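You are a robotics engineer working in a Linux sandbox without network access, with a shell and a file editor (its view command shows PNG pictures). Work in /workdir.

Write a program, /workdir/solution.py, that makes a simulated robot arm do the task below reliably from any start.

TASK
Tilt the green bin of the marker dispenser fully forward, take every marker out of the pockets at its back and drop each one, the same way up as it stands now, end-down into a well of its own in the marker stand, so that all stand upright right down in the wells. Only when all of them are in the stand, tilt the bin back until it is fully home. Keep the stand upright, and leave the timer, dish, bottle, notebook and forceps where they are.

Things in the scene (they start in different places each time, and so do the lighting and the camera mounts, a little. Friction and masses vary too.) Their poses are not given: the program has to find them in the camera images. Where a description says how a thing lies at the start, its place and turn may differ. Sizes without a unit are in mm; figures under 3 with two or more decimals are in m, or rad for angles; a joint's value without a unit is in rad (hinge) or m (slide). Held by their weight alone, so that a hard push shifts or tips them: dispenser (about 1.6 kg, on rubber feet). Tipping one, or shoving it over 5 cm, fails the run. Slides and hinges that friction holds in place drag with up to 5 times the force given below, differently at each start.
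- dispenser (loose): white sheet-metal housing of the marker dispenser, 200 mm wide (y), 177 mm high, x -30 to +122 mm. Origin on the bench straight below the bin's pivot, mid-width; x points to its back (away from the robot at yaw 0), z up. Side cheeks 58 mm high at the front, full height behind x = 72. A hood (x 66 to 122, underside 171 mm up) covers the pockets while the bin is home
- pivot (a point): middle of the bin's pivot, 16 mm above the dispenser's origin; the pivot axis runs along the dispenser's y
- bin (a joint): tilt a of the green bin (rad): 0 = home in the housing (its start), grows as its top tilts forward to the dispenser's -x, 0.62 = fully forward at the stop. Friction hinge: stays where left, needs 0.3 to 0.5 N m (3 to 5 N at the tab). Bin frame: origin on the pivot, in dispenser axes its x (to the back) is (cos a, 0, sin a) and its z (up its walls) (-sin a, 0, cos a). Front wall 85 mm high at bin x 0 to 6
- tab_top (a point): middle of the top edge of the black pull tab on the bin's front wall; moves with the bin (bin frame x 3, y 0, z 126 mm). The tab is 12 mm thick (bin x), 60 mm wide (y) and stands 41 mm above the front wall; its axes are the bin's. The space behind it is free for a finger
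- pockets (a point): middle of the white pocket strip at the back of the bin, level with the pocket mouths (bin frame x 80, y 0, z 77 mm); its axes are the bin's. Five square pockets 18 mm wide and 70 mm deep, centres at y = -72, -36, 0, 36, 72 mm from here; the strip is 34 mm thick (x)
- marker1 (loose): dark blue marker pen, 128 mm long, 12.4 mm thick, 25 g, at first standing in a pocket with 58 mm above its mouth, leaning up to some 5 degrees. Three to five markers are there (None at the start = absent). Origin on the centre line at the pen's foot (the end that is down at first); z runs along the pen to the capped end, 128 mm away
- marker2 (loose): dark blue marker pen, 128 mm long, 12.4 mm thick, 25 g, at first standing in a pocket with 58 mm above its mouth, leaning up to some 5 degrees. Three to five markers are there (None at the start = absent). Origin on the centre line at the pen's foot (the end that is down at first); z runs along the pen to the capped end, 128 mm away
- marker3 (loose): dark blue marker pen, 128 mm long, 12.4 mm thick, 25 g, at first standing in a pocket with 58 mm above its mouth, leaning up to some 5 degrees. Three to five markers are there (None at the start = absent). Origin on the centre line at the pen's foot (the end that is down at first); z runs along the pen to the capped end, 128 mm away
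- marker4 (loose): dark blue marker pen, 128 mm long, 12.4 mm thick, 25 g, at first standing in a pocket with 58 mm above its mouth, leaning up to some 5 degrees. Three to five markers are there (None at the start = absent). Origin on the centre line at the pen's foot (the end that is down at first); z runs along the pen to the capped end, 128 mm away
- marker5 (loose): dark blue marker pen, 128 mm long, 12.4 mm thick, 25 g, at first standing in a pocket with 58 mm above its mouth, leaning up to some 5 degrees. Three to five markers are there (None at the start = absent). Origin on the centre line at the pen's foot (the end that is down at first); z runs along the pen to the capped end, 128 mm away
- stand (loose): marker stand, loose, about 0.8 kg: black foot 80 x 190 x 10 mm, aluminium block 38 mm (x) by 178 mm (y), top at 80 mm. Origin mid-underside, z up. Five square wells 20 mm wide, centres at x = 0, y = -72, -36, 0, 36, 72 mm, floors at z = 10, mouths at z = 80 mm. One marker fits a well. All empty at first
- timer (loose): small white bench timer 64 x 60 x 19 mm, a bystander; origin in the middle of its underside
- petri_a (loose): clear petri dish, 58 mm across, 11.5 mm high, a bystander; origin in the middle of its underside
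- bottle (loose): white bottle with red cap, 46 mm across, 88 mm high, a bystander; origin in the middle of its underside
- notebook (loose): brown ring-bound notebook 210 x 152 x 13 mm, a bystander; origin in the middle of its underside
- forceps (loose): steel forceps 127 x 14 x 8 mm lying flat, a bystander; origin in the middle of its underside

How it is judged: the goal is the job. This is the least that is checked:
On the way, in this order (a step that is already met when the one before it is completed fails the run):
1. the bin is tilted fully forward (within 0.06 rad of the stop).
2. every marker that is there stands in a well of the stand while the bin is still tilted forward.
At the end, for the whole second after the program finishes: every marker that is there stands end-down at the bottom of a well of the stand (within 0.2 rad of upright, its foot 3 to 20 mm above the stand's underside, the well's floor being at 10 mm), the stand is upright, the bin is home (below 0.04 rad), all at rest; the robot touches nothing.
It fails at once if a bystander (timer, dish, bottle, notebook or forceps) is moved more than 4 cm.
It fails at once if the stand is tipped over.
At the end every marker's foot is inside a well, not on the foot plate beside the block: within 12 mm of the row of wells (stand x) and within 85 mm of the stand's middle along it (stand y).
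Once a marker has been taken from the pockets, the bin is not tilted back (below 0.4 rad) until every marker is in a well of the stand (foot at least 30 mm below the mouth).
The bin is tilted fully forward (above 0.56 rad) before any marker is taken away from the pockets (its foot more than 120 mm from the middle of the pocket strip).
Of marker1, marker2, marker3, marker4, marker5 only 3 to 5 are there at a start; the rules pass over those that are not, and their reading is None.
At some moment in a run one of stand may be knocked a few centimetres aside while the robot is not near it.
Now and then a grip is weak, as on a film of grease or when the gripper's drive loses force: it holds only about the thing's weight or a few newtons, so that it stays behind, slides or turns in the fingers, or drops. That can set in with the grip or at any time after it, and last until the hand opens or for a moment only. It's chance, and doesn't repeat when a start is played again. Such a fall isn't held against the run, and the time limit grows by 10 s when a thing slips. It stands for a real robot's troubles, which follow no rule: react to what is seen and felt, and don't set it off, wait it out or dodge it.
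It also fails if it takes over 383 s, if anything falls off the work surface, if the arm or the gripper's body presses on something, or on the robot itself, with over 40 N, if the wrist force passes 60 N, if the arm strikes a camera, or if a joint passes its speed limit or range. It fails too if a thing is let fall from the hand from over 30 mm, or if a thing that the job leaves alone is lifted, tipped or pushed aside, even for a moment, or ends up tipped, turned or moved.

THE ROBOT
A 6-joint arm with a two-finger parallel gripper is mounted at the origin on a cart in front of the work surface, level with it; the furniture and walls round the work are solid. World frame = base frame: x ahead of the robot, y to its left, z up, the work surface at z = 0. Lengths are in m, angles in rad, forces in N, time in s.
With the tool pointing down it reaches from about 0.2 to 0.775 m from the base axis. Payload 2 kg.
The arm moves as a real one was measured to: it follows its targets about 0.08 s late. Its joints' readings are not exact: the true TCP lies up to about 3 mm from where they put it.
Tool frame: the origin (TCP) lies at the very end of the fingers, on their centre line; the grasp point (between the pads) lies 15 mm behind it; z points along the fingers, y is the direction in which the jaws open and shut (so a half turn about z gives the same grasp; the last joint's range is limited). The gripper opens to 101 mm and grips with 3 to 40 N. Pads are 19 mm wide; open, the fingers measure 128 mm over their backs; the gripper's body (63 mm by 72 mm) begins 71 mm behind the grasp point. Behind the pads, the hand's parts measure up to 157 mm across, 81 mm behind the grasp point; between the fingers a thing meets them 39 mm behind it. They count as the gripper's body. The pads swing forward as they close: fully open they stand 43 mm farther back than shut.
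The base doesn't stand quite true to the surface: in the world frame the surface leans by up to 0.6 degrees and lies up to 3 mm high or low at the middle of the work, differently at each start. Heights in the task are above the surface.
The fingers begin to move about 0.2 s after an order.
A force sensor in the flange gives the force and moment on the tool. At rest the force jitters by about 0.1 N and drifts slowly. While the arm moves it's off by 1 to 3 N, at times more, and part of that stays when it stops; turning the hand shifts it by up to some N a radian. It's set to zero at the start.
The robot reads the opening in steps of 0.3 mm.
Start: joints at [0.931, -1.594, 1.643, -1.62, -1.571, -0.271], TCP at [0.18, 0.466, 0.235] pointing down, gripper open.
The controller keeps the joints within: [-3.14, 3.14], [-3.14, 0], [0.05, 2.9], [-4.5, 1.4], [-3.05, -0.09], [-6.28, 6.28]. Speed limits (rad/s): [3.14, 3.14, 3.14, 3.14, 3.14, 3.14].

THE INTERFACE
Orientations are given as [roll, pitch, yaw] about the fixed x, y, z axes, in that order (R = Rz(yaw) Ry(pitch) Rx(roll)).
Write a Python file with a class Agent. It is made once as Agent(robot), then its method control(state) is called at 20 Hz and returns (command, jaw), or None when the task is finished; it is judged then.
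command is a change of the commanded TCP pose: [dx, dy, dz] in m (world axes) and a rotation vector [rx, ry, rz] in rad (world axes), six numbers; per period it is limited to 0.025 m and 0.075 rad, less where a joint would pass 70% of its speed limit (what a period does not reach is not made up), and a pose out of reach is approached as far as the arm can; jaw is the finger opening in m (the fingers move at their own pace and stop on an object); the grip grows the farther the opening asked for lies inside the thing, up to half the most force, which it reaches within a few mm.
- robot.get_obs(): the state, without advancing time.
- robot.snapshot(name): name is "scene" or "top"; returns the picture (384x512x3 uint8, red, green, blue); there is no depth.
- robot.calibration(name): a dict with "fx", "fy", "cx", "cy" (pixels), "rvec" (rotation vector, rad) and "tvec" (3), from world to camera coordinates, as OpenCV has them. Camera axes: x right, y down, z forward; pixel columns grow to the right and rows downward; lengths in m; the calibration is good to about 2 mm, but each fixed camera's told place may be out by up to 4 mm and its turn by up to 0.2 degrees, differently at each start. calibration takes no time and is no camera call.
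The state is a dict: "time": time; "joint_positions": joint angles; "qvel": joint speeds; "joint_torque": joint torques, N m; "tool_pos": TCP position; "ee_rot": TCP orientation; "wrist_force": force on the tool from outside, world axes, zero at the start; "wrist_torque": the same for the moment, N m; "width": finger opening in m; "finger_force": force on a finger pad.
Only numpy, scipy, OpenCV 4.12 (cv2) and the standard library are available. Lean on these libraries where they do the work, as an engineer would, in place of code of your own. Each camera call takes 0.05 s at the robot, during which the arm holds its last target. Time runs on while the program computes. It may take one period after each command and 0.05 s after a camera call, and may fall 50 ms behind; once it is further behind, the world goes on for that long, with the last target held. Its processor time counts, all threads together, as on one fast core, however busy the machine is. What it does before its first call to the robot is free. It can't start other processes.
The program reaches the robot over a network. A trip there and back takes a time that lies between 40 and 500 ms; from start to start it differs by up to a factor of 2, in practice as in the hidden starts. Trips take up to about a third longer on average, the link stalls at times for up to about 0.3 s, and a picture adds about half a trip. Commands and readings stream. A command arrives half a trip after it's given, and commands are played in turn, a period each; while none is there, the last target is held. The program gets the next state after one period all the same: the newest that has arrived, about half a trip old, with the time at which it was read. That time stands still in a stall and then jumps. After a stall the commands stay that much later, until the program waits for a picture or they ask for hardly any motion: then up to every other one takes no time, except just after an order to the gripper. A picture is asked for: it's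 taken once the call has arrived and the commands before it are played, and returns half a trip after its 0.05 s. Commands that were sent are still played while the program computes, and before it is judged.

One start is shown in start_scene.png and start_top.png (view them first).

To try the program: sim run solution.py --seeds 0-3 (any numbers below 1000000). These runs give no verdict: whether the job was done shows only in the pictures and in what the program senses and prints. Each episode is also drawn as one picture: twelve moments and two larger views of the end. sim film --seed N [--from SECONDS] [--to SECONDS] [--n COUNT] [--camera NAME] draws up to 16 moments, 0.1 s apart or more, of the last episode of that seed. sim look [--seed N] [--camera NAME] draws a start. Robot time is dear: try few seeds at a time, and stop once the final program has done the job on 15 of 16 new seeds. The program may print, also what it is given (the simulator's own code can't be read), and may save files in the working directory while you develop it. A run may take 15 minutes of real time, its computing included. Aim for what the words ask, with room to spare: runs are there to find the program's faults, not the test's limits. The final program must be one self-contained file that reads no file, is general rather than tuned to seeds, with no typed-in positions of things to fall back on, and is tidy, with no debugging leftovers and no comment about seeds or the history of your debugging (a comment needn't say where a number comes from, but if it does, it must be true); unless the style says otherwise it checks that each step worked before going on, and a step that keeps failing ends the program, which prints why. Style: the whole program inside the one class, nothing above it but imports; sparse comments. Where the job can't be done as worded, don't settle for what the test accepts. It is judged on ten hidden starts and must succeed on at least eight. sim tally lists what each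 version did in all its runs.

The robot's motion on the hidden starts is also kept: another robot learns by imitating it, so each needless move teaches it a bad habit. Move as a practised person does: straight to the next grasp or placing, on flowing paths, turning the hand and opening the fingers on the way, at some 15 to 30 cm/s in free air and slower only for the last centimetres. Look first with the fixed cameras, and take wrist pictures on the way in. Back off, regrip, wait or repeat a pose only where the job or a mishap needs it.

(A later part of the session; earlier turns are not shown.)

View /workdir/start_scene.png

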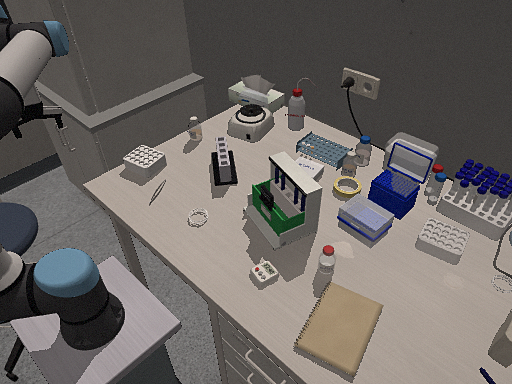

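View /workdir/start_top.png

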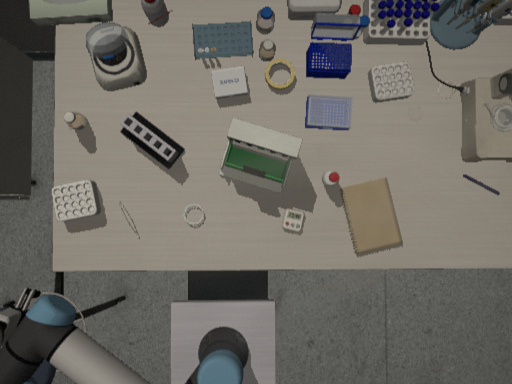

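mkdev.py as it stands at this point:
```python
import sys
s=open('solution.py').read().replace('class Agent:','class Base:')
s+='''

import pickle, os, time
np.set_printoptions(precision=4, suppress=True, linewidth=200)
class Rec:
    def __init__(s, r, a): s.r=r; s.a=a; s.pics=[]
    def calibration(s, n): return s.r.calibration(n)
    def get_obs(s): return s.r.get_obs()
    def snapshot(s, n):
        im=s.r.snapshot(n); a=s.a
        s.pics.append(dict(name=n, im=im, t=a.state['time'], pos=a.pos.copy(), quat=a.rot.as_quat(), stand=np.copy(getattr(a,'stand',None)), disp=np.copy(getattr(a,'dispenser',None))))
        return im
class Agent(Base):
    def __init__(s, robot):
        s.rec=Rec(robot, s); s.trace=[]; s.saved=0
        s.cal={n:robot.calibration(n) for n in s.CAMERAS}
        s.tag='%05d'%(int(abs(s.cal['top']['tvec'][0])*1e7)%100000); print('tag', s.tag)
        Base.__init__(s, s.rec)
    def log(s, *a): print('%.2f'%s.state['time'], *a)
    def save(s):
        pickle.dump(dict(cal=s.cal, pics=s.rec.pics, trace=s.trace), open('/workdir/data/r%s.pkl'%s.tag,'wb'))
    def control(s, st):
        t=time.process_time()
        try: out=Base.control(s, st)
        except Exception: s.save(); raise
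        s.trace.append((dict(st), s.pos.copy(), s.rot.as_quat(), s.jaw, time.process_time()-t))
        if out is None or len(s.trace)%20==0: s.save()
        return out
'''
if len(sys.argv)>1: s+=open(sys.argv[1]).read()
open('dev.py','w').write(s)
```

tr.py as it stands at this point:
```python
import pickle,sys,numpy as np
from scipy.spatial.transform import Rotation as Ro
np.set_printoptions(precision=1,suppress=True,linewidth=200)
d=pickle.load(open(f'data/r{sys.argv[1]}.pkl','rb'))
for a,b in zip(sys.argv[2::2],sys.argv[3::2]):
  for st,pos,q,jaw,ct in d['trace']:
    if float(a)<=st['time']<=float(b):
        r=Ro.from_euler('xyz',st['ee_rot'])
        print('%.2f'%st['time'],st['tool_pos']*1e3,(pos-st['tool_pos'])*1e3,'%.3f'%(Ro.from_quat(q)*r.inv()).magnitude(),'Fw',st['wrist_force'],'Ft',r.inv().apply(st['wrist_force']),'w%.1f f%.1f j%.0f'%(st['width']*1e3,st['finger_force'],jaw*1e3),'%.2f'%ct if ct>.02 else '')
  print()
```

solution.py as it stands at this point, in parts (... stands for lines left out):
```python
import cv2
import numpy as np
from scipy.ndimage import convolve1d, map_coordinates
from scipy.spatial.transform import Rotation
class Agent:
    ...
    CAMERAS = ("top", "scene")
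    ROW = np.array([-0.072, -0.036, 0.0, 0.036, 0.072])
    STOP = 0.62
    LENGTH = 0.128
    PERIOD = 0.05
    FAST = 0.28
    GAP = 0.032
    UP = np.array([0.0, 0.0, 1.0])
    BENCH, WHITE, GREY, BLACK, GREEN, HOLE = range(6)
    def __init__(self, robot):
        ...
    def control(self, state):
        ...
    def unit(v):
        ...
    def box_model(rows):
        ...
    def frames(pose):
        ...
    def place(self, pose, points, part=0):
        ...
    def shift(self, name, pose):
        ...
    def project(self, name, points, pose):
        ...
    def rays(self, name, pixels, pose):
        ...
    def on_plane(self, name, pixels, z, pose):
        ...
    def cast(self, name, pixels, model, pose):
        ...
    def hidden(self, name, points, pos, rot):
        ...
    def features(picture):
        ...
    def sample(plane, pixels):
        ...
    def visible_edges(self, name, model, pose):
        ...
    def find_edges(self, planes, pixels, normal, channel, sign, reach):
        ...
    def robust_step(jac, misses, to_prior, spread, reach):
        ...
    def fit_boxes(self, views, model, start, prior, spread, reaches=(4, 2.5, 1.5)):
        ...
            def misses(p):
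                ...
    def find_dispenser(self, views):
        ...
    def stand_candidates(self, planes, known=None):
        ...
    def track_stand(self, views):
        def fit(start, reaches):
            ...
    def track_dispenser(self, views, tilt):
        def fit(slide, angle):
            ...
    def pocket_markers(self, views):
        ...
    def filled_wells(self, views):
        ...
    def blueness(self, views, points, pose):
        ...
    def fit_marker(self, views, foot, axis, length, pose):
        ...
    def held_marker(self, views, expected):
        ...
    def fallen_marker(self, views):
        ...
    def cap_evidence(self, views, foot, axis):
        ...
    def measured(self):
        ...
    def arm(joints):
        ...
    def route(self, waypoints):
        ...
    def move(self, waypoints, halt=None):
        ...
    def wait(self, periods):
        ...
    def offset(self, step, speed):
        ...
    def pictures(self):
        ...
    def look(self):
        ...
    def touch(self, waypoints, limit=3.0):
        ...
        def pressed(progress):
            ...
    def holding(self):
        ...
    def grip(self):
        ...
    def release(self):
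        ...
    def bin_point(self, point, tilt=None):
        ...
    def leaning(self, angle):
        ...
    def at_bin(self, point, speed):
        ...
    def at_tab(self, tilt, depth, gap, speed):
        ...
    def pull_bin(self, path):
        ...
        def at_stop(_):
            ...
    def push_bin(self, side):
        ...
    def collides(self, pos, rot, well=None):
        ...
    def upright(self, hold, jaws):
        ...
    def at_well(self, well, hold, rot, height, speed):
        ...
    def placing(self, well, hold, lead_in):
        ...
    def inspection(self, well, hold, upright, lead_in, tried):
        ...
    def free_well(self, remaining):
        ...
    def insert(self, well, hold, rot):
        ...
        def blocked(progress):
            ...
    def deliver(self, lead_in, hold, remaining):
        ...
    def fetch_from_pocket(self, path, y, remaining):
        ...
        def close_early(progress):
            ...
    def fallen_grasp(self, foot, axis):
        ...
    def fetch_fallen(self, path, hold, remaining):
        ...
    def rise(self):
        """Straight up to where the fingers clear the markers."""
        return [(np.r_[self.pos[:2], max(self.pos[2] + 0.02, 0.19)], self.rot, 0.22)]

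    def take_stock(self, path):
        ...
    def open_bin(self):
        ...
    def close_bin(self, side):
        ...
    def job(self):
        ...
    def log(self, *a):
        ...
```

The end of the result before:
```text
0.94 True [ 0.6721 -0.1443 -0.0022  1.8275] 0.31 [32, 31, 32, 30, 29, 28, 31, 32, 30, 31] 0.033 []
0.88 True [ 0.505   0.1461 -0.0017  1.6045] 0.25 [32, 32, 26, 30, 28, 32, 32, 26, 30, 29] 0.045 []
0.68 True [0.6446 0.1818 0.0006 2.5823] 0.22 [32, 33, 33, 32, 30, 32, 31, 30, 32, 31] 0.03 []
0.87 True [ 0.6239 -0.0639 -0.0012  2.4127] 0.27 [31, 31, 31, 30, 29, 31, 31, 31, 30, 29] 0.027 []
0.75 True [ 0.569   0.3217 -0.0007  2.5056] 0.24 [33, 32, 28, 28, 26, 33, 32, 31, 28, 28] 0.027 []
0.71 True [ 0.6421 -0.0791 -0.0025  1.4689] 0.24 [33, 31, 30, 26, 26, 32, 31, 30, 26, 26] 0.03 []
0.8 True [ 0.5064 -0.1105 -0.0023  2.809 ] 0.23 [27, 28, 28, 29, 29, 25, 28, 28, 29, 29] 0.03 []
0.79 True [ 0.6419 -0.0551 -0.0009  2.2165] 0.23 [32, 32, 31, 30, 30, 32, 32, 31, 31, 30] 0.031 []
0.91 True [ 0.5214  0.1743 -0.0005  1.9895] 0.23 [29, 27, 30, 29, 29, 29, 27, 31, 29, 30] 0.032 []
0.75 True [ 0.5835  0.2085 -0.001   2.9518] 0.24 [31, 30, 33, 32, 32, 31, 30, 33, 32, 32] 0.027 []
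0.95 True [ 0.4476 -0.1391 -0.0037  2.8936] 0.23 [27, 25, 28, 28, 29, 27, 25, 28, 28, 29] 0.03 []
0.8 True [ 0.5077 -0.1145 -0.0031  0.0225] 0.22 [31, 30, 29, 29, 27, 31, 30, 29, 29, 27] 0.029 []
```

```bash
cd /workdir; python3 - <<'E'
s=open('solution.py').read()
s=s.replace('''        """Straight up to where the fingers clear the markers."""
        return [(np.r_[self.pos[:2], max(self.pos[2] + 0.02, 0.19)], self.rot, 0.22)]
''','''        """Back along the fingers and up to where they clear the markers."""
        back = self.pos - 0.04 * self.rot.apply(self.UP)
        return [(back, self.rot, 0.2), (np.r_[back[:2], max(back[2], 0.195)], self.rot, self.FAST)]
''')
open('solution.py','w').write(s)
E
python3 mkdev.py; time sim run dev.py --seeds 2-3
```

```text
seed 2: ran (43.5 s, 0.43 s of it while the program computed)
  peaks (forces smoothed over 0.04 s; joint_speed as a share of its limit): {'wrist_N': 48.43, 'joint_speed': 0.57}
  printed:
    tag 72785
    0.00 stand [ 0.505   0.1461 -0.0017  1.6045  0.      0.4866 -0.5583 -1.2088 -0.2964] 0.9245087900723888 3
    0.00 start [ 0.4989 -0.1467 -0.0041 -0.2795  0.      0.6127 -1.1434 -0.8496 -0.5249] 0.8767416934619507
    5.58 pull True [0.  0.  0.  0.  0.  4.9 9.4 8.3 7.1 6.4 5.7 5.4 5.3 5.3 5.2] -2.463017320796469e-05
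    7.08 disp [ 0.4974 -0.1463 -0.0041 -0.2791  0.6244  0.6091 -1.125  -0.8351 -0.5395] 0.9051020408163265
    7.08 {0: np.float64(-0.07235126962513656), 3: np.float64(0.035975171352137535), 4: np.float64(0.07227176297501293)}
    8.32 grip 0.01136 [-8.1827  2.203   8.4679]
    11.14 stand [ 0.5051  0.1461 -0.0017  1.6048  0.      0.5059 -0.5448 -1.2269 -0.2792] 0.9153605015673981 1
    11.14 held [-0.0027 -0.0049  0.0952] [ 0.0024  0.0191 -0.9998] 0.9142857142857143 0.11000000000000007 0.71586686
    13.13 insert False 0.06317019834512749 [ 0.   1.1  0.9  1.  -0.6  0.3  0.2  0.6  0.3 -0.   1.1  0.6 -0.1  0.3  0.1]
    16.23 grip 0.01136 [-8.0324  1.9345  9.031 ]
    19.31 stand [ 0.5051  0.1463 -0.0017  1.604   0.      0.5508 -0.5474 -1.2103 -0.2636] 0.882414151925078 1
    19.31 held [-0.0022 -0.0028  0.0963] [-0.0054  0.0008 -1.    ] 0.9 0.11700000000000008 0.74181575
    21.42 insert False 0.0627375747797332 [0.  2.5 2.5 1.5 0.5 1.4 0.8 1.8 2.1 1.8 2.2 2.1 0.9 1.1 1. ]
    24.67 grip 0.01136 [-7.525   1.3091  9.5379]
    27.76 stand [ 0.5051  0.1462 -0.0016  1.604   0.      0.5238 -0.5424 -1.2039 -0.2605] 0.8914167528438469 1
    27.76 held [-0.0017 -0.0017  0.0949] [-0.0027 -0.0155 -0.9999] 0.9142857142857143 0.11100000000000007 0.7510562
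    31.36 insert True -0.004250138130584946 [ 0.   0.6 -0.5  3.   0.3  1.5  1.1]
    33.36 stand [ 0.5051  0.1462 -0.0016  1.6045  0.      0.5332 -0.5429 -1.188  -0.2552] 0.8965873836608066 1
    33.36 held [0.0004 0.0049 0.0881] [-0.0505 -0.006  -0.9987] 0.9571428571428572 0.10200000000000006 0.7710833
    35.26 insert False 0.06078930629643005 [ 0.   0.1  1.7  0.  -0.2  0.3  0.3 -0.  -0.7  0.8  0.4  0.3 -0.5 -0.3]
    38.72 disp [ 0.4974 -0.1463 -0.0041 -0.2795  0.6137  0.6028 -1.1145 -0.8241 -0.542 ] 0.899009900990099
    38.72 stand [ 0.5051  0.1315 -0.0008  1.8396  0.      0.5295 -0.6091 -1.2244 -0.0755] 0.8993288590604027 4
    38.72 well 0 [np.True_, np.False_] 0.0
    38.72 well 1 [np.True_, np.False_] 0.0
    38.72 well 2 [np.True_, np.False_] 0.8
    38.72 well 3 [np.True_, np.False_] 0.8
    38.72 well 4 [np.True_, np.False_] 0.0
    38.72 stock [2, 3] {}
    42.07 disp [ 0.4974 -0.1464 -0.0041 -0.2795  0.6138  0.5987 -1.1066 -0.8167 -0.5441] 0.901980198019802
    42.07 stand [ 0.5054  0.1312 -0.0013  1.8407  0.      0.3844 -0.4896 -1.3152 -0.1977] 0.8699271592091571 1
    42.07 well 0 [np.True_, np.True_] 0.0
    42.07 well 1 [np.True_, np.True_] 0.0
    42.07 well 2 [np.True_, np.True_] 0.8
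    42.07 well 3 [np.True_, np.True_] 0.8
    42.07 well 4 [np.True_, np.True_] 0.0
    Stopped: a fallen marker cannot be found or reached
seed 3: ran (44.73 s, 0.28 s of it while the program computed)
  peaks (forces smoothed over 0.04 s; joint_speed as a share of its limit): {'wrist_N': 27.22, 'joint_speed': 0.52}
  printed:
    tag 48314
    0.00 stand [ 0.6239 -0.0639 -0.0012  2.4127  0.      0.5811 -0.3763 -0.0909 -0.1143] 0.9215686274509803 3
    0.00 start [ 0.4933  0.1518 -0.0049  0.1574  0.      0.6517  0.2544 -0.0973 -0.5427] 0.8662420382165605
    4.82 pull True [0.  0.  0.  0.  0.  7.3 9.1 8.2 6.9 6.2 5.6 5.4 5.3 5.2 5.2] -0.0003816205428821025
    6.46 disp [ 0.4917  0.1517 -0.0049  0.1586  0.6292  0.6555  0.2518 -0.1048 -0.5429] 0.8960244648318043
    6.46 {0: np.float64(-0.07249911480485836), 2: np.float64(0.00023753888087890527), 3: np.float64(0.036417317571265706), 4: np.float64(0.07145672488633052)}
    7.71 grip 0.011644000000000002 [-9.0411 -1.7098  7.8599]
    10.18 stand [ 0.6239 -0.0639 -0.0012  2.4126  0.      0.5862 -0.3729 -0.0861 -0.1008] 0.9184726522187823 1
    10.18 held [-0.0005 -0.001   0.0932] [-0.0075  0.0104 -0.9999] 0.8857142857142857 0.11300000000000007 0.7538473
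    12.29 insert False 0.05860523354146091 [ 0.   1.4  0.8  0.9 -0.9  0.8  0.7  1.1  0.9  1.2  1.6  0.6  1.2  1.2]
    15.22 grip 0.01136 [-7.3161 -1.011   6.7874]
    17.73 stand [ 0.624  -0.0637 -0.0013  2.4125  0.      0.632  -0.3372 -0.0776 -0.0567] 0.9164086687306502 1
    17.73 held [-0.0014 -0.0005  0.0946] [ 0.0001  0.0065 -1.    ] 0.9142857142857143 0.11800000000000008 0.7172941
    19.83 insert False 0.06067369349270055 [ 0.  -0.  -0.4 -1.7 -1.8 -1.6 -1.2 -1.2 -1.  -0.9 -0.9 -1.1 -0.9 -1.6]
    22.88 grip 0.011644000000000002 [-7.1986 -0.9085  9.5339]
    25.48 stand [ 0.6242 -0.0636 -0.0014  2.4122  0.      0.6611 -0.291  -0.071  -0.0084] 0.9029927760577915 1
    25.48 held [-0.0025  0.0009  0.0937] [ 0.0028 -0.0032 -1.    ] 0.7857142857142857 0.11300000000000007 0.7248701
    27.57 insert False 0.06007219792652954 [ 0.   0.3 -0.5 -1.  -0.5 -1.2 -1.2 -0.6 -0.7 -0.4 -0.7 -0.8 -0.2 -2.6]
    30.78 grip 0.011644000000000002 [-5.3034 -0.4091  8.3757]
    33.53 stand [ 0.6243 -0.0636 -0.0014  2.4121  0.      0.6724 -0.2822 -0.0584  0.0096] 0.891640866873065 1
    33.53 held [-0.0012  0.0008  0.0937] [ 0.0029 -0.0004 -1.    ] 0.9571428571428572 0.11100000000000007 0.7279202
    35.64 insert False 0.05954304691390301 [ 0.  -0.   1.   0.  -0.8 -1.  -0.2  0.  -0.5  0.8 -0.6  0.3 -0.5 -0.2]
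    38.33 disp [ 0.4917  0.1516 -0.0049  0.1594  0.5986  0.6588  0.2461 -0.1145 -0.5394] 0.9005524861878453
    38.33 stand [ 0.6243 -0.0637 -0.0014  2.4124  0.      0.6507 -0.2619 -0.0763  0.0003] 0.8771929824561403 1
    38.33 well 0 [np.True_, np.True_] 0.0
    38.33 well 1 [np.True_, np.True_] 0.8
    38.33 well 2 [np.True_, np.True_] 0.8
    38.33 well 3 [np.True_, np.True_] 0.8
    38.33 well 4 [np.True_, np.True_] 0.8
    38.33 stock [1, 2, 3, 4] {}
    39.85 touch -0.003053993789908861
    41.90 push -0.04022425857358669 [ 8.   9.9  9.9  9.8  9.5 10.5 10.   9.5  9.   8.5  8.5  8.7  9.1  8.7]
    43.35 disp [ 0.4944  0.1515 -0.005   0.1656  0.0133  0.6583  0.2455 -0.113  -0.5392] 0.9074550128534704
seed 2 drawn, picture: /workdir/pics/film_19_2.png
seed 3 drawn, picture: /workdir/pics/film_19_3.png
2 run

real	1m29.910s
user	0m0.038s
sys	0m0.000s
```

View /workdir/pics/film_19_2.png

```bash
cd /workdir; python3 tr.py 72785 28 32 34 36.5 | awk 'NR%2'; python3 tr.py 48314 39.3 42.5 7.3 8.3; python3 tr.py 48314 3 5.4 | awk 'NR%2'; sim film --seed 2 --from 28 --to 38 --n 16
```

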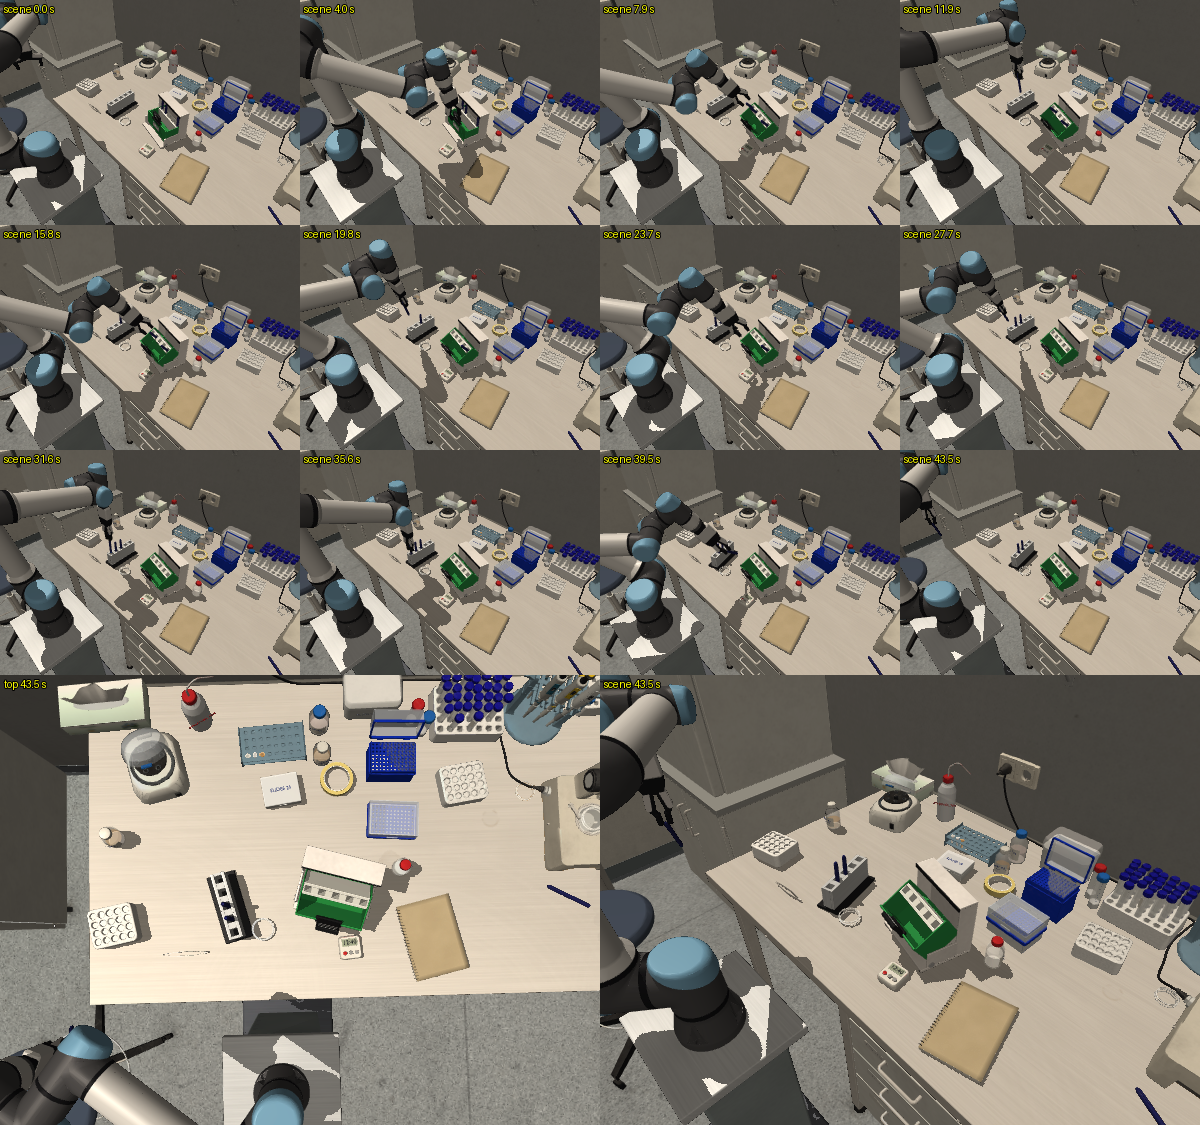

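```text
28.00 [367.6  90.1 248. ] [ 3.6  3.2 -1.7] 0.176 Fw [-1.1 -1.7 -0.8] Ft [-1.3  1.7 -0.1] w11.4 f17.2 j0 
28.11 [368.3  90.6 247.7] [ 5.4  4.9 -2.6] 0.266 Fw [-1.9 -1.8  0.1] Ft [-1.6  1.6 -1.3] w11.4 f17.2 j0 
28.20 [369.6  91.7 247. ] [ 6.4  6.  -3. ] 0.318 Fw [-2.  -2.1 -0.2] Ft [-1.6  2.1 -1.1] w11.4 f17.2 j0 
28.31 [372.   93.9 245.8] [ 6.5  6.  -2.9] 0.319 Fw [-2.9 -1.5 -0.8] Ft [-2.5  2.  -0.8] w11.4 f17.2 j0 
28.36 [373.2  95.  245.3] [ 7.7  7.  -3.5] 0.380 Fw [-2.2 -1.8  0.2] Ft [-1.3  2.  -1.5] w11.4 f17.2 j0 
28.51 [376.6  98.3 243.7] [ 6.8  5.9 -3.1] 0.330 Fw [-1.8 -0.4 -1.1] Ft [-1.7  1.4  0.1] w11.4 f17.2 j0 
28.61 [378.   99.4 243. ] [ 7.8  7.  -3.6] 0.382 Fw [-2.2 -1.3 -1.3] Ft [-1.5  2.4  0. ] w11.4 f17.2 j0 
28.70 [380.  101.1 242.1] [ 8.2  7.4 -3.7] 0.399 Fw [-1.7 -1.3 -0.7] Ft [-0.7  2.1 -0.3] w11.4 f17.2 j0 
28.81 [382.6 103.6 240.8] [ 8.   7.2 -3.6] 0.390 Fw [-1.7 -0.7 -0.4] Ft [-0.7  1.6 -0.5] w11.4 f17.2 j0 
28.91 [385.  105.8 239.7] [ 8.   7.1 -3.6] 0.390 Fw [-3.8 -0.1 -0.7] Ft [-2.3  2.9 -1. ] w11.4 f17.2 j0 
29.01 [387.5 108.  238.5] [ 8.   7.1 -3.6] 0.390 Fw [-2.5 -0.7 -0.9] Ft [-0.9  2.6 -0.3] w11.4 f17.2 j0 
29.10 [389.7 110.  237.5] [ 8.2  7.2 -3.8] 0.400 Fw [-2.4 -1.2 -0.7] Ft [-0.   2.7 -0.4] w11.4 f17.2 j0 
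29.21 [392.3 112.4 236.3] [ 8.   7.  -3.7] 0.390 Fw [-3.9 -1.4 -0.1] Ft [ 0.1  3.9 -1.5] w11.4 f17.2 j0 
29.31 [394.8 114.6 235.2] [ 8.   7.  -3.7] 0.390 Fw [-3.3  0.2 -1.2] Ft [-1.   3.4 -0.1] w11.4 f17.2 j0 
29.41 [397.2 116.8 234. ] [ 8.   7.  -3.7] 0.390 Fw [-3.2 -0.1 -0.8] Ft [-0.3  3.3 -0.4] w11.4 f17.2 j0 
29.51 [399.7 118.9 232.9] [ 8.   7.  -3.7] 0.390 Fw [-2.6  1.  -0.2] Ft [-0.9  2.6 -0.8] w11.4 f17.2 j0 
29.61 [402.1 121.1 231.8] [ 8.   7.  -3.7] 0.390 Fw [-3.   0.3 -0.5] Ft [ 0.1  3.  -0.4] w11.4 f17.2 j0 
29.71 [404.6 123.3 230.6] [ 7.9  7.  -3.7] 0.390 Fw [-4.3  1.  -0. ] Ft [ 0.1  4.2 -1.3] w11.4 f17.2 j0 
29.81 [407.  125.5 229.5] [ 7.9  7.  -3.7] 0.390 Fw [-3.3  0.8 -0.8] Ft [ 0.5  3.5 -0.1] w11.4 f17.2 j0 
29.91 [409.4 127.6 228.3] [ 7.9  7.  -3.7] 0.390 Fw [-3.5  0.8 -1.3] Ft [1.  3.7 0.4] w11.4 f17.2 j0 
30.01 [411.9 129.8 227.2] [ 7.9  7.  -3.7] 0.390 Fw [-3.   1.  -0.8] Ft [1.  3.1 0.1] w11.4 f17.2 j0 
30.11 [414.3 132.  226.1] [ 7.9  7.  -3.7] 0.390 Fw [-2.6  1.  -0.4] Ft [ 1.1  2.6 -0.1] w11.4 f17.2 j0 
30.21 [416.8 134.1 224.9] [ 7.9  7.  -3.7] 0.390 Fw [-3.3  2.4 -0.7] Ft [ 0.9  4.  -0.1] w11.4 f17.2 j0 
30.31 [419.2 136.3 223.8] [ 7.9  7.  -3.7] 0.390 Fw [-2.2  0.9 -0.6] Ft [1.3 2.1 0.2] w11.4 f17.2 j0 
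30.41 [421.6 138.5 222.6] [ 7.7  6.9 -4.8] 0.381 Fw [-2.2  2.  -0.6] Ft [1.  2.8 0.2] w11.4 f17.2 j0 
30.51 [424.  140.7 221.5] [  6.7   5.9 -11.2] 0.330 Fw [-2.   1.7 -0.5] Ft [1.3 2.4 0.3] w11.4 f17.2 j0 
30.58 [425.9 142.3 220.6] [  5.2   4.6 -23.6] 0.258 Fw [-0.9  1.4 -0.7] Ft [0.5 1.7 0.6] w11.4 f17.2 j0 
30.63 [427.1 143.4 220. ] [  4.    3.6 -34.8] 0.199 Fw [-2.4  1.4 -0.2] Ft [2.  1.9 0. ] w11.4 f17.2 j0 
30.63 [427.1 143.4 220. ] [  4.    3.6 -34.8] 0.199 Fw [-2.4  1.4 -0.2] Ft [2.  1.9 0. ] w11.4 f17.2 j0 
30.89 [430.8 146.6 205.3] [  0.3   0.3 -23.8] 0.010 Fw [-1.4  1.7 -1.2] Ft [1.3 1.8 1.2] w11.4 f17.2 j0 
31.00 [431.  146.8 203.5] [  0.1   0.1 -26.9] 0.005 Fw [-1.5  1.6  2.3] Ft [ 1.4  1.6 -2.3] w11.4 f17.2 j0 
31.11 [431.3 146.9 192.9] [ -0.2   0.  -20.4] 0.001 Fw [-1.3  0.8 -0.4] Ft [1.3 0.9 0.4] w11.4 f17.2 j0 
31.21 [430.9 146.9 185.2] [  0.2   0.  -17. ] 0.001 Fw [-1.1  1.4  0.7] Ft [ 1.1  1.4 -0.7] w11.4 f17.2 j0 
31.31 [431.1 146.9 179.7] [  0.   -0.  -17.9] 0.000 Fw [-0.9  1.3  0.4] Ft [ 0.9  1.3 -0.4] w11.4 f17.2 j0 
31.41 [432.4 146.9 176.7] [ -1.3   0.  -13.4] 0.004 Fw [-2.6  1.1 33.3] Ft [  2.3   0.7 -33.3] w11.4 f20.6 j0 
31.50 [433.6 146.9 174.6] [-2.5  0.1 -3.8] 0.009 Fw [-1.6  0.7 45.7] Ft [  1.    0.  -45.7] w11.4 f22.2 j0 
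31.61 [434.3 146.9 170.1] [-3.2  0.1 14.2] 0.012 Fw [ 0.1  0.5 47.9] Ft [ -0.8  -0.3 -47.9] w11.4 f22.3 j0 
31.71 [434.2 146.8 166.5] [-3.2  0.1 32.8] 0.012 Fw [ 0.1  0.2 50.4] Ft [ -0.8  -0.6 -50.4] w11.4 f22.8 j0 
31.81 [432.7 146.9 167.9] [-1.6  0.1 46.4] 0.006 Fw [0.3 1.7 2.7] Ft [-0.4  1.6 -2.7] w11.4 f17.4 j0 
31.90 [430.9 146.9 174.3] [ 0.2  0.  55. ] 0.001 Fw [-1.5  1.9 -1.4] Ft [1.4 1.9 1.4] w11.4 f17.2 j0 

34.06 [427.7 140.6 204.9] [  1.6  -1.3 -30.9] 0.024 Fw [1.  1.2 1.5] Ft [-1.1  1.2 -1.4] w11.4 f17.2 j0 
34.16 [429.4 139.2 190.1] [ -0.1   0.1 -20.7] 0.002 Fw [-1.   1.9 -0.2] Ft [1.  2.  0.2] w11.4 f17.2 j0 
34.25 [429.2 139.2 179.4] [  0.    0.1 -14. ] 0.001 Fw [-0.2  1.3 -0.5] Ft [0.2 1.3 0.4] w11.4 f17.2 j0 
34.36 [429.1 139.3 172.1] [  0.1   0.  -11.2] 0.001 Fw [-2.2  2.1  0.1] Ft [ 2.1  2.1 -0.2] w11.4 f17.2 j0 
34.46 [429.2 139.3 168. ] [  0.    0.  -13.8] 0.000 Fw [-1.   1.3  0. ] Ft [ 1.   1.3 -0.1] w11.4 f17.2 j0 
34.47 [429.2 139.3 167.7] [  0.    0.  -23.2] 0.000 Fw [-1.   1.7 -0.3] Ft [0.9 1.8 0.2] w11.4 f17.2 j0 
34.66 [429.2 139.3 159.3] [  0.    0.  -25.8] 0.000 Fw [-1.5  2.3 -0.9] Ft [1.5 2.3 0.9] w11.4 f17.2 j0 
34.76 [429.4 139.3 154.5] [ -0.2  -0.  -32. ] 0.001 Fw [-1.6  2.1  0.6] Ft [ 1.5  2.2 -0.7] w11.4 f17.2 j0 
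34.86 [429.4 139.3 145.3] [ -0.1  -0.  -33.3] 0.000 Fw [-0.9  1.4  0.2] Ft [ 0.9  1.5 -0.2] w11.4 f17.2 j0 
34.95 [429.3 139.3 135.4] [ -0.1  -0.  -30.5] 0.000 Fw [-1.3  2.4  0.1] Ft [ 1.2  2.4 -0.2] w11.4 f17.2 j0 
35.06 [429.3 139.3 123.5] [ -0.   -0.  -20.9] 0.000 Fw [-1.8  1.7 -0.7] Ft [1.8 1.7 0.6] w11.4 f17.2 j0 
35.16 [429.2 139.3 113.1] [  0.    0.  -10.6] 0.000 Fw [-1.4  1.4 -0.7] Ft [1.4 1.5 0.6] w11.4 f17.2 j0 
35.26 [429.1 139.3 105.6] [ 0.2  0.  -3.2] 0.001 Fw [-0.4  1.7 -0.4] Ft [0.4 1.7 0.4] w11.4 f17.2 j32 
35.35 [429.1 139.3 102.9] [ 0.1  0.  -0.5] 0.000 Fw [-1.   1.6 -1. ] Ft [1.  1.7 1. ] w11.4 f17.2 j32 
35.45 [429.2 139.3 102.4] [0.1 0.  0. ] 0.000 Fw [-1.3  1.5 -0.2] Ft [1.3 1.5 0.2] w11.4 f17.2 j32 
35.55 [429.2 139.3 102.4] [0. 0. 0.] 0.000 Fw [-1.4  1.5 -0.2] Ft [1.4 1.5 0.1] w11.4 f17.2 j32 
35.64 [429.3 139.3 102.4] [-0.  0. -0.] 0.000 Fw [-1.1  1.5  0.1] Ft [ 1.1  1.6 -0.2] w16.5 f0.0 j32 
35.76 [429.3 139.3 102.4] [-0.1  0.   2. ] 0.000 Fw [-1.2  1.4 -0.1] Ft [1.1 1.4 0. ] w31.0 f0.0 j0 
35.85 [429.3 139.3 102.4] [-0.6  0.1 11.9] 0.000 Fw [-1.   1.5  0.2] Ft [ 1.   1.5 -0.3] w32.1 f0.0 j0 
35.96 [429.2 139.3 102.8] [-1.3  0.1 30.3] 0.000 Fw [-1.1  1.5 -0.5] Ft [1.1 1.5 0.5] w32.1 f0.0 j0 
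36.06 [428.7 139.3 107.3] [-1.4  0.1 49.7] 0.001 Fw [-2.   2.1 -1.2] Ft [2.  2.1 1.1] w31.5 f0.0 j0 
36.15 [428.2 139.3 118.9] [-0.8 -1.7 61.2] 0.018 Fw [-1.3  2.8 -1.9] Ft [1.3 2.8 1.9] w20.7 f0.0 j0 
36.26 [427.6 139.4 140.9] [ 0.3 -8.9 50.7] 0.084 Fw [-1.9  2.4 -1.7] Ft [1.9 2.5 1.6] w10.2 f18.6 j0 
36.35 [427.5 139.1 163. ] [  1.2 -20.2  29.2] 0.190 Fw [-1.6  1.8  0.1] Ft [ 1.5  1.9 -0.2] w10.2 f18.6 j0 
36.46 [428.1 135.5 184.5] [  1.6 -29.4   6. ] 0.275 Fw [-0.6  2.3  1. ] Ft [ 0.6  2.3 -1. ] w10.2 f18.6 j0 
39.35 [499.5  90.  123.3] [ 8.   1.3 -8.5] 0.002 Fw [-0.5 -0.  -0.2] Ft [ 0.  -0.5 -0.2] w-0.0 f0.0 j0 
39.38 [500.9  90.3 121.8] [ 6.9  1.1 -7.4] 0.001 Fw [-1.2  0.8  0.2] Ft [ 1.  -0.6 -0.9] w-0.0 f0.0 j0 
39.44 [503.9  90.8 118.5] [ 4.3  0.7 -4.6] 0.001 Fw [-0.3 -0.4 -0.1] Ft [-0.3 -0.4 -0.2] w-0.0 f0.0 j0 
39.49 [505.3  91.  116.8] [ 3.3  0.5 -3.4] 0.001 Fw [-0.6  0.5 -0.5] Ft [ 0.6 -0.7  0. ] w-0.0 f0.0 j0 
39.54 [506.2  91.1 115.8] [ 2.8  0.4 -2.8] 0.001 Fw [-1.   0.1  0.3] Ft [ 0.3 -0.5 -0.9] w-0.0 f0.0 j0 
39.59 [506.8  91.2 115.2] [ 2.5  0.4 -2.7] 0.001 Fw [-0.9 -0.   0.6] Ft [ 0.1 -0.3 -1.1] w-0.0 f0.0 j0 
39.64 [507.3  91.3 114.8] [ 2.5  0.4 -2.7] 0.000 Fw [-1.1  0.4  0.9] Ft [ 0.6 -0.2 -1.3] w-0.0 f0.0 j0 
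39.69 [507.7  91.4 114.4] [ 2.4  0.4 -2.7] 0.000 Fw [-1.3  0.   0.6] Ft [ 0.2 -0.6 -1.4] w-0.0 f0.0 j0 
39.73 [508.1  91.4 114. ] [ 2.5  0.4 -2.8] 0.000 Fw [-1.3  0.1  0.7] Ft [ 0.3 -0.5 -1.4] w-0.0 f0.0 j0 
39.78 [508.5  91.5 113.6] [ 2.5  0.4 -2.8] 0.000 Fw [-1.  -0.3  0.4] Ft [-0.1 -0.5 -1. ] w-0.0 f0.0 j0 
39.85 [509.   91.5 113.1] [ 2.8  0.5 -2.2] 0.000 Fw [-7.5 -0.8  6.1] Ft [ 0.4 -1.7 -9.6] w0.0 f4.3 j0 
39.89 [509.5  91.6 113. ] [ 3.5  0.6 -2.2] 0.001 Fw [-9.9 -0.6  9.1] Ft [  0.9  -1.4 -13.3] w-0.0 f5.9 j0 
39.94 [510.   91.7 112.8] [ 4.5  0.8 -2.2] 0.002 Fw [-9.5 -0.8 10.4] Ft [  0.8  -0.3 -14.1] w0.0 f6.5 j0 
39.98 [510.3  91.7 112.7] [ 6.   1.  -2.4] 0.002 Fw [-8.9 -0.8 11.4] Ft [  0.6   0.9 -14.5] w0.0 f6.8 j0 
40.03 [511.   91.8 112.5] [ 7.6  1.3 -2.7] 0.003 Fw [-8.9 -0.5 13.7] Ft [  0.9   2.4 -16.1] w0.0 f7.4 j0 
40.08 [511.6  91.9 112.3] [ 9.5  1.6 -3.1] 0.004 Fw [-8.2 -0.1 13.7] Ft [  1.2   3.  -15.6] w0.0 f7.7 j0 
40.14 [512.5  92.  112.3] [11.2  1.9 -3.6] 0.004 Fw [-8.6 -0.2 13.1] Ft [  1.1   2.2 -15.5] w0.0 f7.4 j0 
40.19 [513.6  92.2 112.2] [12.8  2.1 -4.1] 0.004 Fw [-9.2 -0.3 12.9] Ft [  1.2   1.7 -15.7] w0.0 f7.2 j0 
40.24 [515.   92.4 111.9] [14.   2.3 -4.7] 0.004 Fw [-8.5  0.2 12.2] Ft [  1.5   1.8 -14.7] w0.0 f7.1 j0 
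40.29 [516.8  92.7 111.7] [14.8  2.5 -5.2] 0.004 Fw [-8.1  0.  12.3] Ft [  1.3   2.2 -14.6] w0.0 f7.0 j0 
40.32 [517.9  92.9 111.5] [16.3  2.7 -5.8] 0.004 Fw [-8.6  0.1 12.4] Ft [  1.5   1.9 -14.9] w0.0 f7.0 j0 
40.40 [521.8  93.5 110.7] [14.9  2.5 -6. ] 0.004 Fw [-7.5 -0.3 12.3] Ft [  0.9   2.5 -14.2] w0.0 f6.7 j0 
40.45 [524.4  93.9 110. ] [14.8  2.5 -6.4] 0.004 Fw [-6.9 -0.4 12.4] Ft [  0.7   3.  -13.8] w0.0 f6.5 j0 
40.49 [526.6  94.3 109.5] [15.2  2.6 -6.9] 0.004 Fw [-6.6 -0.7 11.9] Ft [  0.4   2.9 -13.3] w0.0 f6.4 j0 
40.54 [529.2  94.7 108.7] [15.   2.5 -7.2] 0.003 Fw [-7.3 -0.4 11.6] Ft [  0.8   2.3 -13.5] w0.0 f6.1 j0 
40.59 [531.8  95.1 107.9] [14.9  2.5 -7.6] 0.003 Fw [-7.4 -0.9 11.3] Ft [  0.3   1.9 -13.4] w0.0 f5.9 j0 
40.64 [534.4  95.5 107. ] [14.5  2.4 -7.8] 0.003 Fw [-6.8 -0.3 10.7] Ft [  0.7   2.  -12.5] w0.0 f5.8 j0 
40.68 [536.5  95.8 106.2] [14.1  2.4 -8. ] 0.003 Fw [-6.9 -0.7 10.8] Ft [  0.4   2.  -12.7] w0.0 f5.6 j0 
40.74 [539.4  96.3 105. ] [12.7  2.2 -7.7] 0.003 Fw [-6.6 -0.1 10.4] Ft [  0.9   2.  -12.2] w0.0 f5.4 j0 
40.77 [541.1  96.6 104.3] [12.3  2.1 -7.7] 0.003 Fw [-6.7 -0.6 10.2] Ft [  0.5   1.7 -12.1] w0.0 f5.3 j0 
40.83 [544.  97. 103.] [10.5  1.8 -7. ] 0.003 Fw [-5.7 -0.2 10.3] Ft [  0.7   2.5 -11.5] w0.0 f5.1 j0 
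40.89 [546.7  97.5 101.6] [ 8.6  1.5 -6.2] 0.003 Fw [-5.9 -0.6  9.3] Ft [  0.3   1.7 -10.9] w0.0 f4.9 j0 
40.94 [548.9  97.8 100.4] [ 7.2  1.3 -5.5] 0.003 Fw [-4.4 -0.3  8.9] Ft [ 0.4  2.6 -9.6] w0.0 f4.8 j0 
40.98 [550.1  98.   99.7] [ 6.6  1.2 -5.2] 0.002 Fw [-4.8 -1.1  9. ] Ft [ -0.3   2.2 -10. ] w0.0 f4.7 j0 
41.04 [552.2  98.4  98.5] [ 5.1  1.  -4.3] 0.002 Fw [-5.4 -1.2  8.3] Ft [-0.3  1.3 -9.9] w0.0 f4.6 j0 
41.07 [552.9  98.5  98. ] [ 4.8  0.9 -4.2] 0.002 Fw [-5.9 -0.6  8.1] Ft [  0.3   0.9 -10.1] w0.0 f4.5 j0 
41.10 [553.7  98.6  97.5] [ 4.5  0.9 -4. ] 0.002 Fw [-5.5 -0.9  8.3] Ft [-0.   1.3 -9.9] w0.0 f4.5 j0 
41.18 [555.4  98.9  96.5] [ 3.3  0.7 -3.2] 0.002 Fw [-5.1 -0.8  7.7] Ft [ 0.   1.2 -9.2] w0.0 f4.4 j0 
41.24 [556.3  99.   95.8] [ 2.8  0.6 -2.9] 0.002 Fw [-5.3 -0.9  7.9] Ft [-0.   1.2 -9.4] w0.0 f4.3 j0 
41.29 [556.9  99.1  95.4] [ 2.7  0.6 -2.8] 0.002 Fw [-4.9 -1.1  7.7] Ft [-0.3  1.3 -9. ] w0.0 f4.3 j0 
41.34 [557.4  99.2  95.1] [ 2.6  0.6 -2.8] 0.002 Fw [-5.1 -1.4  7.5] Ft [-0.6  1.  -9.1] w0.0 f4.3 j0 
41.39 [557.9  99.3  94.8] [ 2.6  0.6 -2.8] 0.002 Fw [-4.9 -1.2  7.2] Ft [-0.4  0.9 -8.7] w0.0 f4.2 j0 
41.44 [558.4  99.3  94.5] [ 2.6  0.6 -2.8] 0.002 Fw [-5.3 -1.3  7.3] Ft [-0.5  0.7 -9.1] w0.0 f4.2 j0 
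41.49 [558.8  99.4  94.2] [ 2.6  0.6 -2.8] 0.002 Fw [-5.5 -1.3  7.2] Ft [-0.4  0.5 -9.1] w0.0 f4.2 j0 
41.53 [559.2  99.5  93.9] [ 2.6  0.6 -2.8] 0.002 Fw [-5.9 -0.6  7. ] Ft [ 0.4  0.2 -9.1] w0.0 f4.2 j0 
41.58 [559.6  99.5  93.7] [ 2.7  0.6 -2.9] 0.002 Fw [-5.  -0.6  7.5] Ft [ 0.2  1.2 -8.9] w0.0 f4.2 j0 
41.64 [560.2  99.6  93.2] [ 2.5  0.6 -2.8] 0.002 Fw [-5.7 -0.9  7.5] Ft [ 0.1  0.6 -9.4] w0.0 f4.2 j0 
41.67 [560.5  99.7  93. ] [ 2.7  0.6 -2.9] 0.002 Fw [-5.8 -1.1  7. ] Ft [-0.2  0.2 -9.1] w0.0 f4.1 j0 
41.73 [561.   99.8  92.6] [ 2.6  0.6 -2.9] 0.002 Fw [-5.8 -1.3  6.8] Ft [-0.3  0.  -9. ] w0.0 f4.1 j0 
41.79 [561.5  99.8  92.2] [ 2.5  0.6 -2.8] 0.002 Fw [-5.6 -1.4  6.9] Ft [-0.5  0.2 -9. ] w0.0 f4.1 j0 
41.83 [561.9  99.9  92. ] [ 2.6  0.6 -2.9] 0.002 Fw [-6.  -1.6  7.1] Ft [-0.6  0.1 -9.4] w0.0 f4.1 j0 
41.90 [562.5 100.   91.6] [ 1.7  0.4 -2.2] 0.002 Fw [-11.8  -2.3  12.5] Ft [ -0.4  -0.8 -17.4] w0.0 f8.0 j0 
41.94 [562.9 100.   91.5] [ 0.3  0.2 -0.9] 0.002 Fw [-12.1  -1.9  14.1] Ft [  0.1   0.2 -18.7] w0.0 f8.7 j0 
41.98 [563.3 100.1  91.5] [-2.5 -0.2  1.9] 0.003 Fw [-13.   -2.2  15.4] Ft [ -0.1   0.3 -20.3] w0.0 f9.5 j0 
42.04 [564.  100.2  91.3] [-7.4 -1.   6.8] 0.003 Fw [-14.3  -2.5  18. ] Ft [ -0.2   1.  -23.1] w0.0 f11.0 j0 
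42.08 [564.4 100.2  91.3] [-13.2  -1.9  13.1] 0.003 Fw [-14.9  -2.8  19.2] Ft [ -0.4   1.4 -24.4] w0.0 f11.7 j0 
42.12 [564.9 100.3  91.2] [-20.   -3.   20.5] 0.004 Fw [-15.3  -2.4  20.8] Ft [  0.    2.2 -25.8] w0.0 f12.6 j0 
42.19 [565.1 100.3  91.3] [-27.   -4.2  28.3] 0.003 Fw [-12.   -2.2  16.8] Ft [ -0.3   2.  -20.6] w0.0 f10.1 j0 
42.23 [564.6 100.2  91.5] [-33.8  -5.3  36.6] 0.002 Fw [-2.3 -0.9  7.6] Ft [-0.6  3.3 -7.3] w0.0 f3.9 j0 
42.29 [561.6 100.   92.5] [-38.7  -6.3  44.7] 0.002 Fw [ 0.   0.3 -1.3] Ft [ 0.3 -0.8  1. ] w0.0 f0.0 j0 
42.34 [558.2  99.4  95.9] [-43.7  -7.1  51. ] 0.003 Fw [-0.3  0.3 -1.3] Ft [ 0.3 -1.   0.8] w0.0 f0.0 j0 
42.39 [553.5  98.6 101.3] [-47.2  -7.6  55. ] 0.003 Fw [-0.1  1.1 -1. ] Ft [ 1.1 -0.6  0.8] w0.0 f0.0 j0 
42.43 [548.8  97.9 106.8] [-49.4  -7.9  57.4] 0.002 Fw [ 0.2  0.2 -1.2] Ft [ 0.2 -0.6  1. ] w-0.0 f0.0 j0 
42.48 [542.4  96.8 114.3] [-47.8  -7.7  55.4] 0.002 Fw [ 0.1  0.1 -0.4] Ft [ 0.1 -0.2  0.4] w-0.0 f0.0 j0 

7.32 [486.7  77.4 171.1] [ 19.4   3.2 -27.4] 0.001 Fw [-1.5 -0.2  0.2] Ft [-0.  -1.1 -1. ] w32.1 f0.0 j0 
7.32 [486.7  77.4 171.1] [ 19.8   3.2 -27.9] 0.001 Fw [-1.5 -0.2  0.2] Ft [-0.  -1.1 -1. ] w32.1 f0.0 j0 
7.45 [496.5  78.9 157.2] [ 10.    1.7 -14.2] 0.000 Fw [-1.2  0.4  0.1] Ft [ 0.6 -0.8 -0.8] w32.1 f0.0 j0 
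7.51 [499.3  79.5 152.6] [ 7.3  1.1 -9.6] 0.001 Fw [ 0.  -0.1 -1.8] Ft [-0.1 -1.   1.4] w32.1 f0.0 j0 
7.55 [500.7  79.7 150.8] [ 5.8  0.9 -7.8] 0.001 Fw [-0.9 -0.2 -0.1] Ft [-0.1 -0.8 -0.5] w31.0 f0.0 j0 
7.60 [502.8  80.  148.2] [ 3.7  0.6 -5.2] 0.000 Fw [-1.  -0.2  0.3] Ft [-0.1 -0.6 -0.8] w25.0 f0.0 j0 
7.65 [504.5  80.3 145.7] [ 2.   0.3 -2.6] 0.000 Fw [-0.6 -0.2 -0.2] Ft [-0.1 -0.6 -0.2] w18.5 f0.0 j0 
7.71 [505.7  80.5 143.8] [ 0.7  0.1 -0.6] 0.001 Fw [-9.  -1.7  7.9] Ft [ -0.3  -2.9 -11.8] w11.6 f16.4 j0 0.02
7.75 [506.3  80.5 143.4] [-0.3  0.   0.4] 0.000 Fw [-8.9 -1.1  7.3] Ft [  0.4  -3.  -11.1] w11.4 f18.1 j0 
7.80 [506.5  80.5 143.3] [-1.6 -0.2  2.1] 0.000 Fw [-9.1 -1.4  7.2] Ft [  0.   -3.3 -11.2] w11.4 f18.2 j0 
7.85 [506.6  80.5 143.3] [-3.6 -0.5  4.7] 0.001 Fw [-9.  -1.1  7.3] Ft [  0.3  -3.1 -11.2] w11.4 f18.2 j0 
7.90 [506.6  80.5 143.3] [-6.6 -1.   8.9] 0.001 Fw [-9.3 -1.   7.3] Ft [  0.5  -3.3 -11.4] w11.4 f18.3 j0 
7.94 [506.6  80.5 143.3] [-10.7  -1.6  14.6] 0.001 Fw [-9.2 -1.2  7.2] Ft [  0.2  -3.3 -11.3] w11.4 f18.2 j0 
7.99 [506.6  80.5 143.4] [-15.8  -2.4  21.7] 0.001 Fw [-8.2 -0.9  6.3] Ft [  0.4  -3.  -10. ] w11.4 f18.2 j0 
8.05 [506.3  80.5 143.4] [-21.3  -3.3  29.8] 0.000 Fw [-2.2 -0.2  0.7] Ft [ 0.1 -1.4 -1.9] w11.4 f16.9 j0 
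8.10 [505.8  80.5 143.9] [-27.   -4.3  38.1] 0.000 Fw [-0.6 -0.  -1. ] Ft [ 0.  -1.   0.4] w11.4 f17.2 j0 
8.14 [504.9  80.4 144.9] [-32.5  -5.2  45.9] 0.001 Fw [-0.7 -0.  -1.2] Ft [ 0.1 -1.2  0.6] w11.4 f17.2 j0 
8.19 [503.2  80.1 147.2] [-37.1  -6.   52.6] 0.001 Fw [-0.4 -0.8 -1.7] Ft [-0.7 -1.4  1.1] w11.4 f17.2 j0 
8.24 [500.5  79.7 150.9] [-40.8  -6.6  57.8] 0.001 Fw [-0.3  0.2 -1.7] Ft [ 0.2 -1.2  1.2] w11.4 f17.2 j0 
8.30 [496.1  79.  157. ] [-42.7  -6.9  60.6] 0.001 Fw [-0.9  0.3 -0.2] Ft [ 0.4 -0.8 -0.3] w11.4 f17.2 j0 

3.01 [493.5 151.9 130.9] [ -4.4  -0.7 -16. ] 0.023 Fw [-0.7 -0.2 -0.8] Ft [-0.1 -0.9  0.6] w32.1 f0.0 j32 
3.10 [493.3 151.8 123.6] [ -7.7  -1.2 -11.6] 0.036 Fw [-1.2 -0.4 -0.6] Ft [-0.2 -1.4  0.2] w32.1 f0.0 j32 
3.21 [491.6 151.6 118.7] [-12.1  -1.9  -8.8] 0.064 Fw [-0.5 -0.3 -0.1] Ft [-0.2 -0.5 -0. ] w32.1 f0.0 j32 
3.32 [489.9 151.3 115.8] [-18.   -2.8  -7.7] 0.097 Fw [4.8 1.1 9.5] Ft [ 0.4  7.3 -7.8] w32.1 f3.8 j32 
3.41 [488.7 151.  115.1] [-24.3  -3.8  -9.4] 0.122 Fw [11.1  3.6 19.1] Ft [  1.8  16.6 -14.9] w32.4 f8.3 j32 
3.51 [484.1 150.2 114.3] [-27.   -4.2 -11.6] 0.133 Fw [10.7  4.2 24.5] Ft [  2.4  18.6 -19.5] w32.4 f9.1 j32 
3.61 [476.5 148.9 112.2] [-26.4  -4.  -13.1] 0.137 Fw [ 8.3  2.7 22. ] Ft [  1.3  16.1 -17.3] w32.4 f8.4 j32 
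3.71 [468.6 147.7 109.7] [-25.2  -3.7 -14.6] 0.137 Fw [ 7.1  2.4 21.1] Ft [  1.2  15.4 -16.2] w32.4 f7.7 j32 
3.83 [459.7 146.2 105.8] [-21.2  -3.1 -14.1] 0.118 Fw [ 5.8  1.4 18.5] Ft [  0.4  13.8 -13.7] w32.4 f6.9 j32 
3.91 [453.6 145.3 102.7] [-17.4  -2.5 -12.8] 0.098 Fw [ 4.6  2.  18.2] Ft [  1.3  13.1 -13.5] w32.4 f6.5 j32 
4.02 [446.1 144.1  98.2] [-11.1  -1.5  -9.3] 0.058 Fw [ 3.7  0.2 16.6] Ft [ -0.4  12.  -12.1] w32.4 f6.0 j32 
4.11 [441.1 143.3  94.8] [-7.  -0.9 -6.8] 0.035 Fw [ 2.2  0.1 15.8] Ft [ -0.2  10.6 -11.9] w32.4 f5.6 j32 
4.22 [437.9 142.8  92.3] [-4.9 -0.6 -5.4] 0.021 Fw [ 2.4  0.6 15.1] Ft [  0.2  10.7 -10.9] w32.4 f5.4 j32 
4.31 [436.8 142.7  91.4] [-4.8 -0.5 -5.4] 0.020 Fw [ 1.8  0.3 15.2] Ft [  0.   10.3 -11.3] w32.4 f5.4 j32 
4.42 [435.8 142.5  90.4] [-4.7 -0.5 -5.3] 0.019 Fw [ 1.3  0.6 15.2] Ft [  0.4  10.1 -11.5] w32.4 f5.3 j32 
4.51 [434.8 142.3  89.5] [-4.8 -0.5 -5.4] 0.020 Fw [ 1.3  0.6 15.2] Ft [  0.3  10.2 -11.4] w32.4 f5.3 j32 
4.62 [433.7 142.2  88.4] [-4.6 -0.5 -5.3] 0.019 Fw [ 1.4  0.6 14.8] Ft [  0.4  10.2 -10.9] w32.4 f5.2 j32 
4.70 [432.8 142.   87.5] [-4.8 -0.5 -5.4] 0.020 Fw [ 1.1  0.8 15.2] Ft [  0.6  10.2 -11.2] w32.4 f5.2 j32 
4.82 [431.8 141.9  86.6] [-4.2 -0.5 -4.9] 0.014 Fw [ 7.   2.3 14.6] Ft [ 1.1 14.7 -7. ] w32.4 f7.4 j32 
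4.92 [431.2 141.7  86.2] [-2.6 -0.2 -3.1] 0.003 Fw [ 4.3  1.7 18.7] Ft [  0.9  15.3 -11.8] w32.4 f8.0 j32 
5.03 [430.4 141.6  85.6] [0.7 0.2 1.1] 0.012 Fw [ 3.3  1.5 23.1] Ft [  0.9  17.3 -15.7] w32.4 f8.9 j32 
5.11 [430.1 141.5  85.5] [1.2 0.3 8.4] 0.021 Fw [ 2.2  1.  24.8] Ft [  0.6  17.6 -17.6] w32.4 f9.0 j32 
5.21 [430.5 141.6  86. ] [-5.  -0.7 20.7] 0.021 Fw [ 5.1  1.6 15. ] Ft [ 0.8 13.6 -8.3] w32.4 f7.4 j32 
5.31 [431.5 141.8  87.5] [-12.1  -1.9  36. ] 0.018 Fw [4.8 0.9 1.9] Ft [0.1 5.  1.6] w32.1 f1.5 j32 

picture: /workdir/pics/part_1_2.png
```

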